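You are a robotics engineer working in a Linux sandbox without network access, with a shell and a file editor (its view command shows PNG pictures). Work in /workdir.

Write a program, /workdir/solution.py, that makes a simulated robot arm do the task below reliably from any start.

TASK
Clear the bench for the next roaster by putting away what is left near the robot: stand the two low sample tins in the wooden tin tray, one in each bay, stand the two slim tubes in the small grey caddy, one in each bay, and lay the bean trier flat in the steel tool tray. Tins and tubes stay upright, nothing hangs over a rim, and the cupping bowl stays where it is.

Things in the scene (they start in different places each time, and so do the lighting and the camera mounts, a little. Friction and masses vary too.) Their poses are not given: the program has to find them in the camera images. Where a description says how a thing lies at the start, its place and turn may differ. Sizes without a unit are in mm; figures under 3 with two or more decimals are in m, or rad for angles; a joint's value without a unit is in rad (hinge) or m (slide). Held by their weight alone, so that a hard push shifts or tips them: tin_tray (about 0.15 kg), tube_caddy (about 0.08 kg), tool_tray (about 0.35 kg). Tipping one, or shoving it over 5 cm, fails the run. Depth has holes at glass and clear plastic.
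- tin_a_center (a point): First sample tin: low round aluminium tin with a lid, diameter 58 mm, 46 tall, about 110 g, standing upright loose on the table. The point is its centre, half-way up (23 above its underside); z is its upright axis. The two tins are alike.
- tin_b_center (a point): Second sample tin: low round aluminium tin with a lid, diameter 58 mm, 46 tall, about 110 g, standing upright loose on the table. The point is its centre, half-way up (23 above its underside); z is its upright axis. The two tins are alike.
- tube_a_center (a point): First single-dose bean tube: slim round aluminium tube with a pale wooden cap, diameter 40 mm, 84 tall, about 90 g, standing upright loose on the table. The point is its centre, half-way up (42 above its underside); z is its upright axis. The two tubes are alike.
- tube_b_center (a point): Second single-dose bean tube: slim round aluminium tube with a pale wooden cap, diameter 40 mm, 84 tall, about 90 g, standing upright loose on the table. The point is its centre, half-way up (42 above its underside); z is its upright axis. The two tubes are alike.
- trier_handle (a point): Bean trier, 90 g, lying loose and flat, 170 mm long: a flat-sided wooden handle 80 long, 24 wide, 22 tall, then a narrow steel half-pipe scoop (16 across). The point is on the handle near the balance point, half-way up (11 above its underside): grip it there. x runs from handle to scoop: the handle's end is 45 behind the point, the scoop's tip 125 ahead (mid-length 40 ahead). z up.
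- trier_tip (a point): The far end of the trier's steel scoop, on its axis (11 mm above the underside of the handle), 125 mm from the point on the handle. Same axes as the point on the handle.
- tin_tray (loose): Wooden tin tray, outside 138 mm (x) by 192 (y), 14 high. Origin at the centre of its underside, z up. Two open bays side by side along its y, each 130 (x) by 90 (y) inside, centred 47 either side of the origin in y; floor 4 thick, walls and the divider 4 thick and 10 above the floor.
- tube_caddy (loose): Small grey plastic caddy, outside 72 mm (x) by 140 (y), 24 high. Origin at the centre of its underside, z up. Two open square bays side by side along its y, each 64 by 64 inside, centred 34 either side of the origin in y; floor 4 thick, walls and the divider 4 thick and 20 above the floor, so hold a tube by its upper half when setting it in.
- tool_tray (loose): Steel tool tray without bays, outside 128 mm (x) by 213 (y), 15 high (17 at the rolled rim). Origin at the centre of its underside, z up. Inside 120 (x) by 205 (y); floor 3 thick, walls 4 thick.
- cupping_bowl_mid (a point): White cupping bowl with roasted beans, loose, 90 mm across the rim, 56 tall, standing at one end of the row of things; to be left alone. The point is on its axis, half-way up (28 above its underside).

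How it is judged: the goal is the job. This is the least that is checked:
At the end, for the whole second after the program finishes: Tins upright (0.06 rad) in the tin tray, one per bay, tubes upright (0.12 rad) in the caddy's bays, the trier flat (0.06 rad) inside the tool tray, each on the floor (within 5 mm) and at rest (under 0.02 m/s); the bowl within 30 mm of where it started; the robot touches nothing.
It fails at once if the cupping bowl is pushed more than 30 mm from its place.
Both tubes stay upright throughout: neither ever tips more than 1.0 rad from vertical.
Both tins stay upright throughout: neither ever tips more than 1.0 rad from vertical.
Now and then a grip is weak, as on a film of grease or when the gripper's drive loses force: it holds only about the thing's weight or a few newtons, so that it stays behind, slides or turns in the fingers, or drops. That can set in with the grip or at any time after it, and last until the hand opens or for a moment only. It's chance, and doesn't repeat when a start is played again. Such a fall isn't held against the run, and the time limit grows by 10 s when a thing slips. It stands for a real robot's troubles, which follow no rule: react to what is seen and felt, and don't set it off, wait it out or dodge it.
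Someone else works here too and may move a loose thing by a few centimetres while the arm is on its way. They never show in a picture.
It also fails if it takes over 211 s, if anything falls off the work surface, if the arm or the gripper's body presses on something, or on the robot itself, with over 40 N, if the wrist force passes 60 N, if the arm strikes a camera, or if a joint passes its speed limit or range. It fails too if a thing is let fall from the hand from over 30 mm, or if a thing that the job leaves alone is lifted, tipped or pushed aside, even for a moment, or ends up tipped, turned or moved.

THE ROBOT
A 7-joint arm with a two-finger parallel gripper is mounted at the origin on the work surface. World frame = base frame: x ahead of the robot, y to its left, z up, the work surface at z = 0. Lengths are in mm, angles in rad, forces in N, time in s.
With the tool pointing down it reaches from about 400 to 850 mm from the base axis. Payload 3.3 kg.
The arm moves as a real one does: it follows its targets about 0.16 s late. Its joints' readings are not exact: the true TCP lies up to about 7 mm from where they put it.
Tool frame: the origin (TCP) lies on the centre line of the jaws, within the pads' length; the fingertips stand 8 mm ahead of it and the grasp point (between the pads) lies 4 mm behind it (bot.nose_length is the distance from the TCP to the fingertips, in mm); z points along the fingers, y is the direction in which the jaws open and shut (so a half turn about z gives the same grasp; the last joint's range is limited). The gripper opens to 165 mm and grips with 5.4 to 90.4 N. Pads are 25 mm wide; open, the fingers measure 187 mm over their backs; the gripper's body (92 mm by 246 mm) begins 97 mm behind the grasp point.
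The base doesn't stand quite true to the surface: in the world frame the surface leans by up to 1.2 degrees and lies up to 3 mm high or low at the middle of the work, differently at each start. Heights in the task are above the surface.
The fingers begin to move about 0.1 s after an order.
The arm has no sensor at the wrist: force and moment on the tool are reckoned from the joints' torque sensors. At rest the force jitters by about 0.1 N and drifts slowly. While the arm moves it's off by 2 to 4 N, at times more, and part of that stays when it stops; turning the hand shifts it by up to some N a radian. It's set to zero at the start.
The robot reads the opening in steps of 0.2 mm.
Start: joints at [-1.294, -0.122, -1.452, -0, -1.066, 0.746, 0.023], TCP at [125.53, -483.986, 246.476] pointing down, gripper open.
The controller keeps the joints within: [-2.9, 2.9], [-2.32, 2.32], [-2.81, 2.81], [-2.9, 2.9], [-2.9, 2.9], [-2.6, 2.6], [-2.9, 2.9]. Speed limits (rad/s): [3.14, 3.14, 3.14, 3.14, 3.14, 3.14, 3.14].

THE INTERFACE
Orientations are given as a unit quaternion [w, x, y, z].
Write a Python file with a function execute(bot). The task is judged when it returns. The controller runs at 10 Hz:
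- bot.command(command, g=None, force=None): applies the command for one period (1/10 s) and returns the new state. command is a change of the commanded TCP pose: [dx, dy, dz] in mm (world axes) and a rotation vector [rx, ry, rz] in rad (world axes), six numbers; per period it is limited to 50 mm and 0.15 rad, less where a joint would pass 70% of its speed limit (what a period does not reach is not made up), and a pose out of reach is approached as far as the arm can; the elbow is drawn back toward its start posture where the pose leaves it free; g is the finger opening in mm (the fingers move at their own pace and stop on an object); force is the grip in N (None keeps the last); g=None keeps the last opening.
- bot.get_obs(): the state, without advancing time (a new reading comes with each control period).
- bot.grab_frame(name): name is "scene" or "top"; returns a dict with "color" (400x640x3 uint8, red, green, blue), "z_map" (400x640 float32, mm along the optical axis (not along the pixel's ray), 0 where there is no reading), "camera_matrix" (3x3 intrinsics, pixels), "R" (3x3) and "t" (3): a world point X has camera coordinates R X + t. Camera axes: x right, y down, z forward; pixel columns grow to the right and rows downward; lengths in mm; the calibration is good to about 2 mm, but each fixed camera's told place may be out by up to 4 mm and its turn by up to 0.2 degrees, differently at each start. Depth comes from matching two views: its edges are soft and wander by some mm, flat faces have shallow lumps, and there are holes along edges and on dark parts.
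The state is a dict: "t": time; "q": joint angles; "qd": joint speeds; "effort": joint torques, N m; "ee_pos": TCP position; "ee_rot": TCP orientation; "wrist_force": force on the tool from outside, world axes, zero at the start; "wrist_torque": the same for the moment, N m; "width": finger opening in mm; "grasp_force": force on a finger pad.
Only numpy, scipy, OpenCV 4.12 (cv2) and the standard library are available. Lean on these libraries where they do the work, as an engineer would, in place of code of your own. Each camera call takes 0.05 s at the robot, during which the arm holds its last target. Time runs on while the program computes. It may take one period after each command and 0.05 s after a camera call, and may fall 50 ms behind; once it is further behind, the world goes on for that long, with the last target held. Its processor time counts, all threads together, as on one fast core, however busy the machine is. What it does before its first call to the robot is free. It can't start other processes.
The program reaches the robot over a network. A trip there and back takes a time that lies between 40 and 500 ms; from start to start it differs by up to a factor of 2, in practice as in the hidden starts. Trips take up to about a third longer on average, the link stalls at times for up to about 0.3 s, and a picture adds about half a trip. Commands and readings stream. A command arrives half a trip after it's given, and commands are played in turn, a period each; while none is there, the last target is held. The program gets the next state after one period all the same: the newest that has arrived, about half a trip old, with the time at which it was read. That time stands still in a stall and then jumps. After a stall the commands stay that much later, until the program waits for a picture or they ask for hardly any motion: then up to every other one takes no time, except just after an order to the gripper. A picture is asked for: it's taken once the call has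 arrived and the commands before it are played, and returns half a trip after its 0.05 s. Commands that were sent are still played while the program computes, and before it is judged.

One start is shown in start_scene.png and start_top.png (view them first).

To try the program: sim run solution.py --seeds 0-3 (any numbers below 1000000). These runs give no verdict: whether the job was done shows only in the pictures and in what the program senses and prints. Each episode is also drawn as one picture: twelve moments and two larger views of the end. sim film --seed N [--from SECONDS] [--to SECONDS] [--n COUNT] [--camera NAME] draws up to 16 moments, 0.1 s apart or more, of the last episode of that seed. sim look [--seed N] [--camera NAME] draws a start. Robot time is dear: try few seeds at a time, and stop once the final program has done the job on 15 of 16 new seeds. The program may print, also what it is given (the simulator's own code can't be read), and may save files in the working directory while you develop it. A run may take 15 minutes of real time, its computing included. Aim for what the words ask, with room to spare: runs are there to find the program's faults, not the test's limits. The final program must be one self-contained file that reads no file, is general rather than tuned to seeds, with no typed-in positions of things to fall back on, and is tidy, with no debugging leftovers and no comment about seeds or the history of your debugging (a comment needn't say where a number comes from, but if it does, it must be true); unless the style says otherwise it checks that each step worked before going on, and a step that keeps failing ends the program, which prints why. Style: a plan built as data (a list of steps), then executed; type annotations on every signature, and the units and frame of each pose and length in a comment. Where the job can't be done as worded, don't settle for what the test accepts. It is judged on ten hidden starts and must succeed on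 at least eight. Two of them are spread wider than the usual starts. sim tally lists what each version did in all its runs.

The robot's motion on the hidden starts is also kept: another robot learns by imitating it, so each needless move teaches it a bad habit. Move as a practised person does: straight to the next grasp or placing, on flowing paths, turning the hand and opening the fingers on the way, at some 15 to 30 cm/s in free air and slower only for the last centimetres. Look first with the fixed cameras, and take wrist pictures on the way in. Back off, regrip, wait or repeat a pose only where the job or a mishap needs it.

View /workdir/start_scene.png

View /workdir/start_top.png

```bash
cd /workdir; ls -la; sim --help; sim run --help; sim look --help; sim film --help; nproc; python3 -V
```

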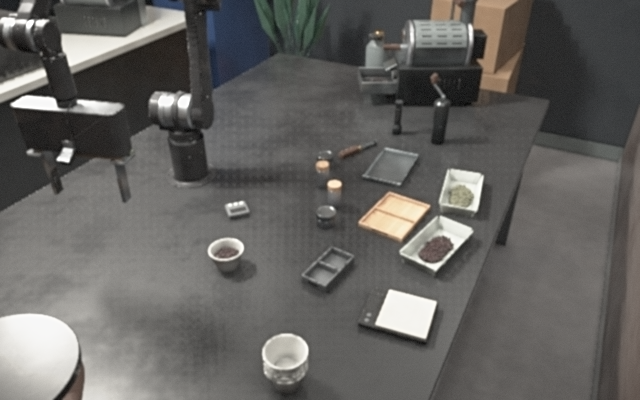

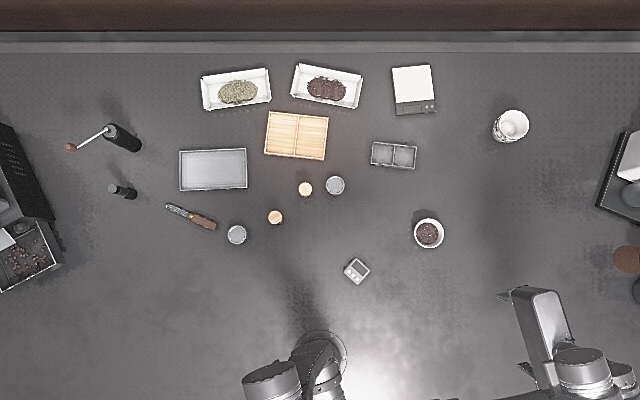

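```text
total 684
drwxr-xr-x  3 agent agent   4096 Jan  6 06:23 .
drwxr-xr-x 23 root  root    4096 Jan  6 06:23 ..
drwxr-xr-x  2 agent agent   4096 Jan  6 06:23 pics
-rw-r--r--  1 agent agent 326680 Jan  1  1970 start_scene.png
-rw-r--r--  1 agent agent 358198 Jan  1  1970 start_top.png
usage: sim [-h] {run,look,film,tally} ...

positional arguments:
  {run,look,film,tally}

options:
  -h, --help            show this help message and exit
usage: sim run [-h] [--seeds SEEDS] [--film] program

positional arguments:
  program

options:
  -h, --help     show this help message and exit
  --seeds SEEDS
  --film
usage: sim look [-h] [--seed SEED] [--camera CAMERA]

options:
  -h, --help       show this help message and exit
  --seed SEED
  --camera CAMERA
usage: sim film [-h] [--seed SEED] [--from START] [--to STOP] [--n N]
                [--camera CAMERA]

options:
  -h, --help       show this help message and exit
  --seed SEED
  --from START
  --to STOP
  --n N
  --camera CAMERA
4
Python 3.13.15
```

```bash
cd /workdir; mkdir -p dev data; cat > dev/cap.py <<'E'
import numpy as np, pickle, time, os
def execute(bot):
    o=bot.get_obs()
    fr={}
    for n in ("top","scene"):
        fr[n]=bot.grab_frame(n)
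        print(n,bot.get_obs()['t'])
    fr['top2']=bot.grab_frame('top')
    fr['obs']=o
    k=len(os.listdir('/workdir/data'))
    pickle.dump(fr,open(f'/workdir/data/c{k}_{int(abs(fr["top"]["t"][0])*1000)%10000}.pkl','wb'))
    print(o, bot.nose_length, [a for a in dir(bot) if not a.startswith('_')])
    for n in ("top","scene"):
        f=fr[n]; print(f['camera_matrix'],f['R'],-f['R'].T@f['t'])
E
sim run dev/cap.py --seeds 0-1; ls data pics
```

```text
seed 0: ran (2.42 s)
  peaks (forces smoothed over 0.04 s; joint_speed as a share of its limit): {'wrist_N': 0.13, 'joint_speed': 0.0}
  printed:
    top 0.2583
    scene 0.6333
    {'t': 0.0, 'q': array([-1.29205516, -0.12012818, -1.45444684,  0.00175021, -1.06718042,
            0.74839668,  0.02277993]), 'qd': array([-3.02345769e-03, -5.11640024e-04, -3.03607040e-03, -8.30209679e-05,
            1.09083543e-03,  4.31322703e-03,  3.50363558e-04]), 'effort': array([ 4.47491031e-02, -2.20306778e+01,  2.65506712e+01, -1.13958777e+00,
            2.63230641e+00, -7.19031730e-02,  2.31524853e-02]), 'ee_pos': array([ 126.52828049, -481.28072291,  243.89859763]), 'ee_rot': array([-0.00283929,  0.61090411,  0.79169326,  0.00314579]), 'wrist_force': array([0., 0., 0.]), 'wrist_torque': array([-0.00247151, -0.00159866, -0.00371754]), 'grasp_force': 0.0, 'width': 165.242} 8.0 ['PlanningError', 'command', 'get_obs', 'grab_frame', 'nose_length']
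    [[425.89588299   0.         318.42616944]
     [  0.         425.89588299 200.44563205]
     [  0.           0.           1.        ]] [[-0.00590401 -0.99993814 -0.00942682]
     [-0.98977818  0.00718681 -0.14243424]
     [ 0.14249317  0.00848953 -0.98975938]] [ 308.1129192   -21.68355814 1312.28200571]
    [[548.73300829   0.         322.39752143]
     [  0.         548.73300829 197.74287137]
     [  0.           0.           1.        ]] [[ 0.88800886  0.45979561  0.00531655]
     [ 0.26035897 -0.49323707 -0.83001831]
     [-0.37901646  0.73844783 -0.5577108 ]] [ 1093.17481764 -1193.87292207   958.87193392]
seed 1: ran (2.83 s)
  peaks (forces smoothed over 0.04 s; joint_speed as a share of its limit): {'wrist_N': 0.02, 'joint_speed': 0.0}
  printed:
    top 0.3417
    scene 0.8833
    {'t': 0.0, 'q': array([-1.29556495, -0.12014193, -1.45204639,  0.00162326, -1.06709759,
            0.74832689,  0.02486213]), 'qd': array([-0.00244344, -0.00016892,  0.00302287,  0.00226506,  0.00203568,
            0.00237784,  0.00124245]), 'effort': array([ 3.47557382e-01, -2.21724961e+01,  3.09179216e+01, -9.13723430e-01,
            2.58050441e+00, -1.66938025e-02,  4.20242176e-02]), 'ee_pos': array([ 125.03108013, -482.62656402,  245.21639898]), 'ee_rot': array([-0.00184079,  0.61312933,  0.78997695,  0.00233638]), 'wrist_force': array([0., 0., 0.]), 'wrist_torque': array([ 0.0036685 , -0.00839337,  0.00248326]), 'grasp_force': 0.0, 'width': 165.242} 8.0 ['PlanningError', 'command', 'get_obs', 'grab_frame', 'nose_length']
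    [[425.89588299   0.         318.42616944]
     [  0.         425.89588299 200.44563205]
     [  0.           0.           1.        ]] [[-0.02007585 -0.99979745 -0.00141951]
     [-0.9907606   0.02008482 -0.13412694]
     [ 0.13412828 -0.00128632 -0.99096314]] [ 314.72505526    4.20537855 1335.18674207]
    [[548.73300829   0.         322.39752143]
     [  0.         548.73300829 197.74287137]
     [  0.           0.           1.        ]] [[ 0.88973994  0.45638887 -0.00848776]
     [ 0.23928275 -0.48216046 -0.84277225]
     [-0.38872434  0.74781715 -0.5382034 ]] [ 1110.13525018 -1204.10544603   924.10088398]
2 run
data:
c0_7492.pkl
c1_2418.pkl

pics:
```

```bash
cd /workdir; sed -i '/print(/d' dev/cap.py; sed -i '$d' dev/cap.py; sed -i '$d' dev/cap.py; cat dev/cap.py; sim run dev/cap.py --seeds 2-13 | grep -v peaks; ls data pics . ; sim look --seed 3; sim look --seed 3 --camera top; sim tally
```

```text
import numpy as np, pickle, time, os
def execute(bot):
    o=bot.get_obs()
    fr={}
    for n in ("top","scene"):
        fr[n]=bot.grab_frame(n)
    fr['top2']=bot.grab_frame('top')
    fr['obs']=o
    k=len(os.listdir('/workdir/data'))
seed 2: ran (2.69 s)
seed 3: ran (2.49 s)
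seed 4: ran (2.47 s)
seed 5: ran (3.28 s)
seed 6: ran (2.42 s)
seed 7: ran (2.5 s)
seed 8: ran (3.34 s)
seed 9: ran (2.83 s)
seed 10: ran (3.03 s)
seed 11: ran (2.56 s)
seed 12: ran (2.44 s)
seed 13: ran (2.56 s)
12 run
.:
data
dev
pics
start_scene.png
start_top.png

data:
c0_7492.pkl
c1_2418.pkl

pics:
picture: /workdir/pics/look_1.png
picture: /workdir/pics/look_2.png
version 1, dev/cap.py: 2 runs, on seeds 0-1; peak wrist force 0 N, highest fall 0 mm, largest shift of a thing to be left alone 0 mm
version 2, dev/cap.py: 12 runs, on seeds 2-13; peak wrist force 0 N, highest fall 0 mm, largest shift of a thing to be left alone 0 mm
The program as it stands hasn't run.
```

```bash
cd /workdir; cat >> dev/cap.py <<'E'
    pickle.dump(fr,open(f'/workdir/data/c{k}_.pkl','wb'))
    print(k)
E
sim run dev/cap.py --seeds 2 | grep -v peaks; ls data;  for s in 3 4 5 6 7 8 9 10 11; do sim run dev/cap.py --seeds $s | grep -v peaks|tr '\n' ' '; done; ls data
cat > dev/common.py <<'E'
import pickle,glob,numpy as np,cv2
def load(k): return pickle.load(open(glob.glob(f'/workdir/data/c{k}_*.pkl')[0],'rb'))
E
cd dev; python3 -c "
from common import *
ims=[load(k)['top']['color'][30:320,80:560] for k in range(12)]
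g=np.vstack([np.hstack(ims[i*3:i*3+3]) for i in range(4)])
cv2.imwrite('../pics/a.png',g[...,::-1])
ims=[load(k)['scene']['color'][80:370,120:600] for k in range(12)]
g=np.vstack([np.hstack(ims[i*3:i*3+3]) for i in range(4)])
cv2.imwrite('../pics/b.png',g[...,::-1])
"
```

View /workdir/pics/a.png

View /workdir/pics/b.png

```text
seed 2: ran (2.69 s)
  printed:
    2
1 run
c0_7492.pkl
c1_2418.pkl
c2_.pkl
seed 3: ran (2.49 s)   printed:     3 1 run seed 4: ran (2.47 s)   printed:     4 1 run seed 5: ran (3.28 s)   printed:     5 1 run seed 6: ran (2.42 s)   printed:     6 1 run seed 7: ran (2.5 s)   printed:     7 1 run seed 8: ran (3.34 s)   printed:     8 1 run seed 9: ran (2.83 s)   printed:     9 1 run seed 10: ran (3.03 s)   printed:     10 1 run seed 11: ran (2.56 s)   printed:     11 1 run c0_7492.pkl
c10_.pkl
c11_.pkl
c1_2418.pkl
c2_.pkl
c3_.pkl
c4_.pkl
c5_.pkl
c6_.pkl
c7_.pkl
c8_.pkl
c9_.pkl
```

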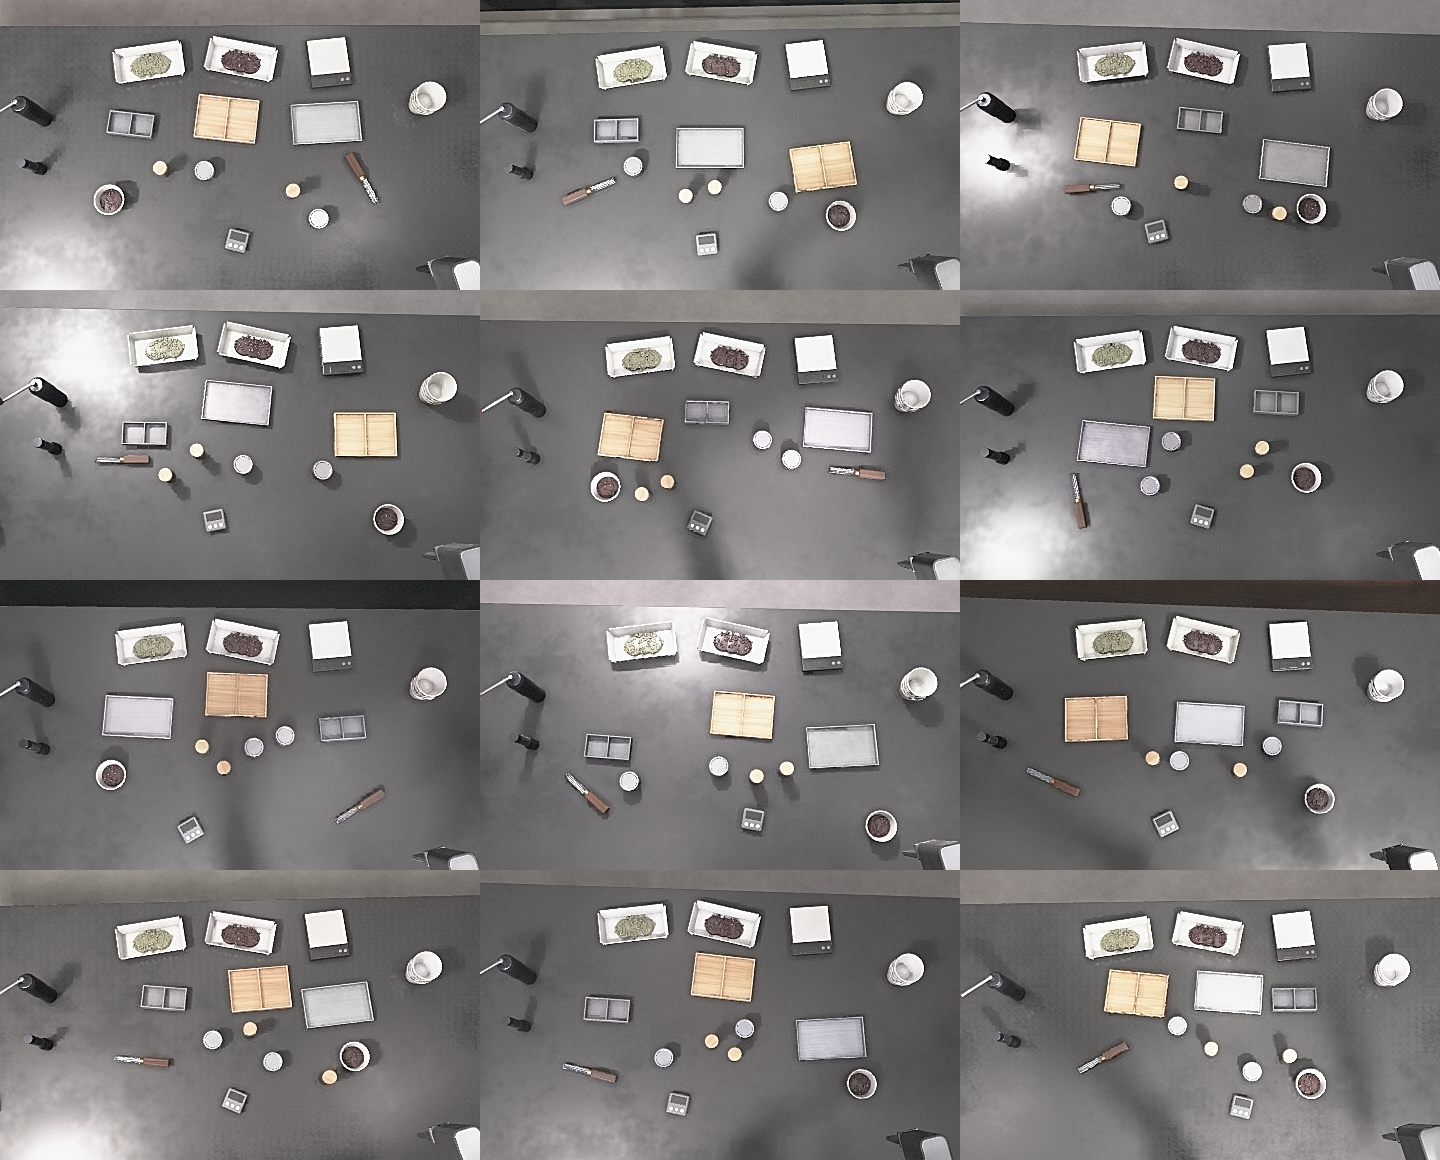

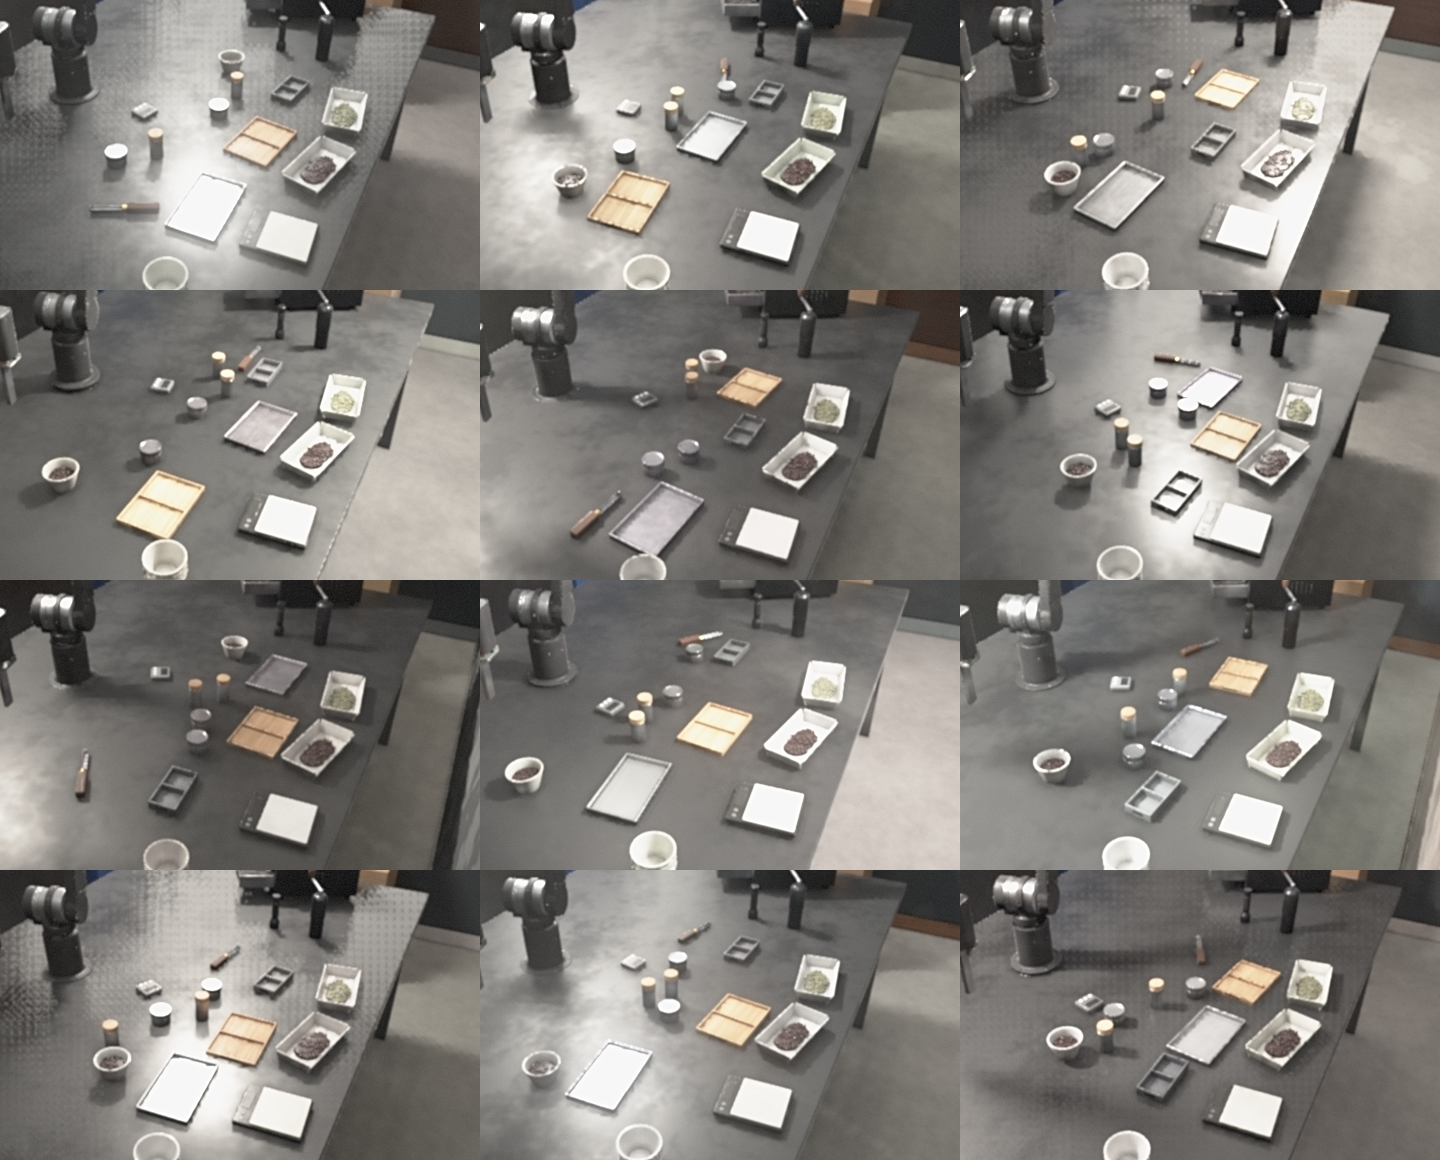

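```bash
cd /workdir/dev; cat >> common.py <<'E'
def cloud(f):
    K=f['camera_matrix'];z=f['z_map'].astype(float)
    v,u=np.mgrid[:400,:640]
    P=np.stack([(u-K[0,2])/K[0,0]*z,(v-K[1,2])/K[1,1]*z,z],-1)
    return (P-f['t'])@f['R'], z>0
def plane(W,ok):
    m=ok&(W[...,0]>200)&(W[...,0]<850)&(abs(W[...,1])<550)&(abs(W[...,2])<25)
    p=W[m];A=np.c_[p[:,:2],np.ones(len(p))];k=np.ones(len(p),bool)
    for t in (10,6,4,3,3):
        c=np.linalg.lstsq(A[k],p[k,2],rcond=None)[0];r=p[:,2]-A@c;k=abs(r)<t
    return c,r[k].std()
E
python3 -c "
from common import *
out=[]
for k in range(12):
  d=load(k)
  for n in ('top','top2','scene'):
    W,ok=cloud(d[n]);c,s=plane(W,ok);print(k,n,c[:2].round(4),round(c@[550,0,1],1),round(s,2))
    if k in (2,3) and n!='top2':
      h=W[...,2]-W[...,0]*c[0]-W[...,1]*c[1]-c[2]
      im=cv2.applyColorMap(np.clip((h+10)*255/70,0,255).astype('u1'),cv2.COLORMAP_TURBO);im[~ok]=0
      sl=np.s_[110:300,150:500] if n=='top' else np.s_[110:300,170:520]
      out.append(np.hstack([cv2.resize(x[sl],None,fx=2.5,fy=2.5,interpolation=0) for x in (im,d[n]['color'][...,::-1])]))
cv2.imwrite('../pics/a.png',np.vstack(out))
"
```

View /workdir/pics/a.png

```text
0 top [0.0016 0.0114] 3.2 1.66
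0 top2 [0.0012 0.012 ] 3.1 1.66
0 scene [-0.0005  0.0133] 14.9 1.67
1 top [-0.0165  0.0029] -5.8 1.67
1 top2 [-0.0165  0.0025] -5.4 1.66
1 scene [-0.0172  0.0037] -0.3 1.69
2 top [0.0084 0.0143] 1.8 1.67
2 top2 [0.0085 0.0138] 1.9 1.66
2 scene [0.0026 0.0215] 6.6 1.67
3 top [0.0221 0.0033] 6.0 1.66
3 top2 [0.02   0.0028] 5.9 1.67
3 scene [0.0224 0.0049] -3.5 1.68
4 top [-0.0115 -0.0043] -4.4 1.67
4 top2 [-0.0113 -0.0046] -4.3 1.68
4 scene [-0.009   0.0008] 10.4 1.67
5 top [0.0022 0.0173] -4.2 1.66
5 top2 [0.0019 0.0178] -4.2 1.66
5 scene [0.0039 0.0201] 3.5 1.68
6 top [-0.0115  0.0006] 0.4 1.66
6 top2 [-0.0111  0.0011] 0.4 1.66
6 scene [-0.0091  0.0065] 4.6 1.68
7 top [0.0126 0.0141] 7.9 1.67
7 top2 [0.0129 0.0142] 7.7 1.66
7 scene [0.0079 0.0178] 6.4 1.68
8 top [-0.006  -0.0009] -3.5 1.67
8 top2 [-0.0064 -0.0012] -3.5 1.66
8 scene [-0.0023 -0.0029] -3.4 1.67
9 top [-0.0092 -0.0075] -3.9 1.67
9 top2 [-0.0105 -0.0078] -4.1 1.67
9 scene [-0.0092 -0.0023] 0.2 1.68
10 top [-0.0115  0.0097] 7.0 1.67
10 top2 [-0.0126  0.0093] 7.0 1.67
10 scene [-0.0108  0.0088] 8.1 1.67
11 top [ 0.0076 -0.0073] -5.6 1.67
11 top2 [ 0.0085 -0.0073] -5.4 1.67
11 scene [ 0.0111 -0.0047] -0.2 1.68
```

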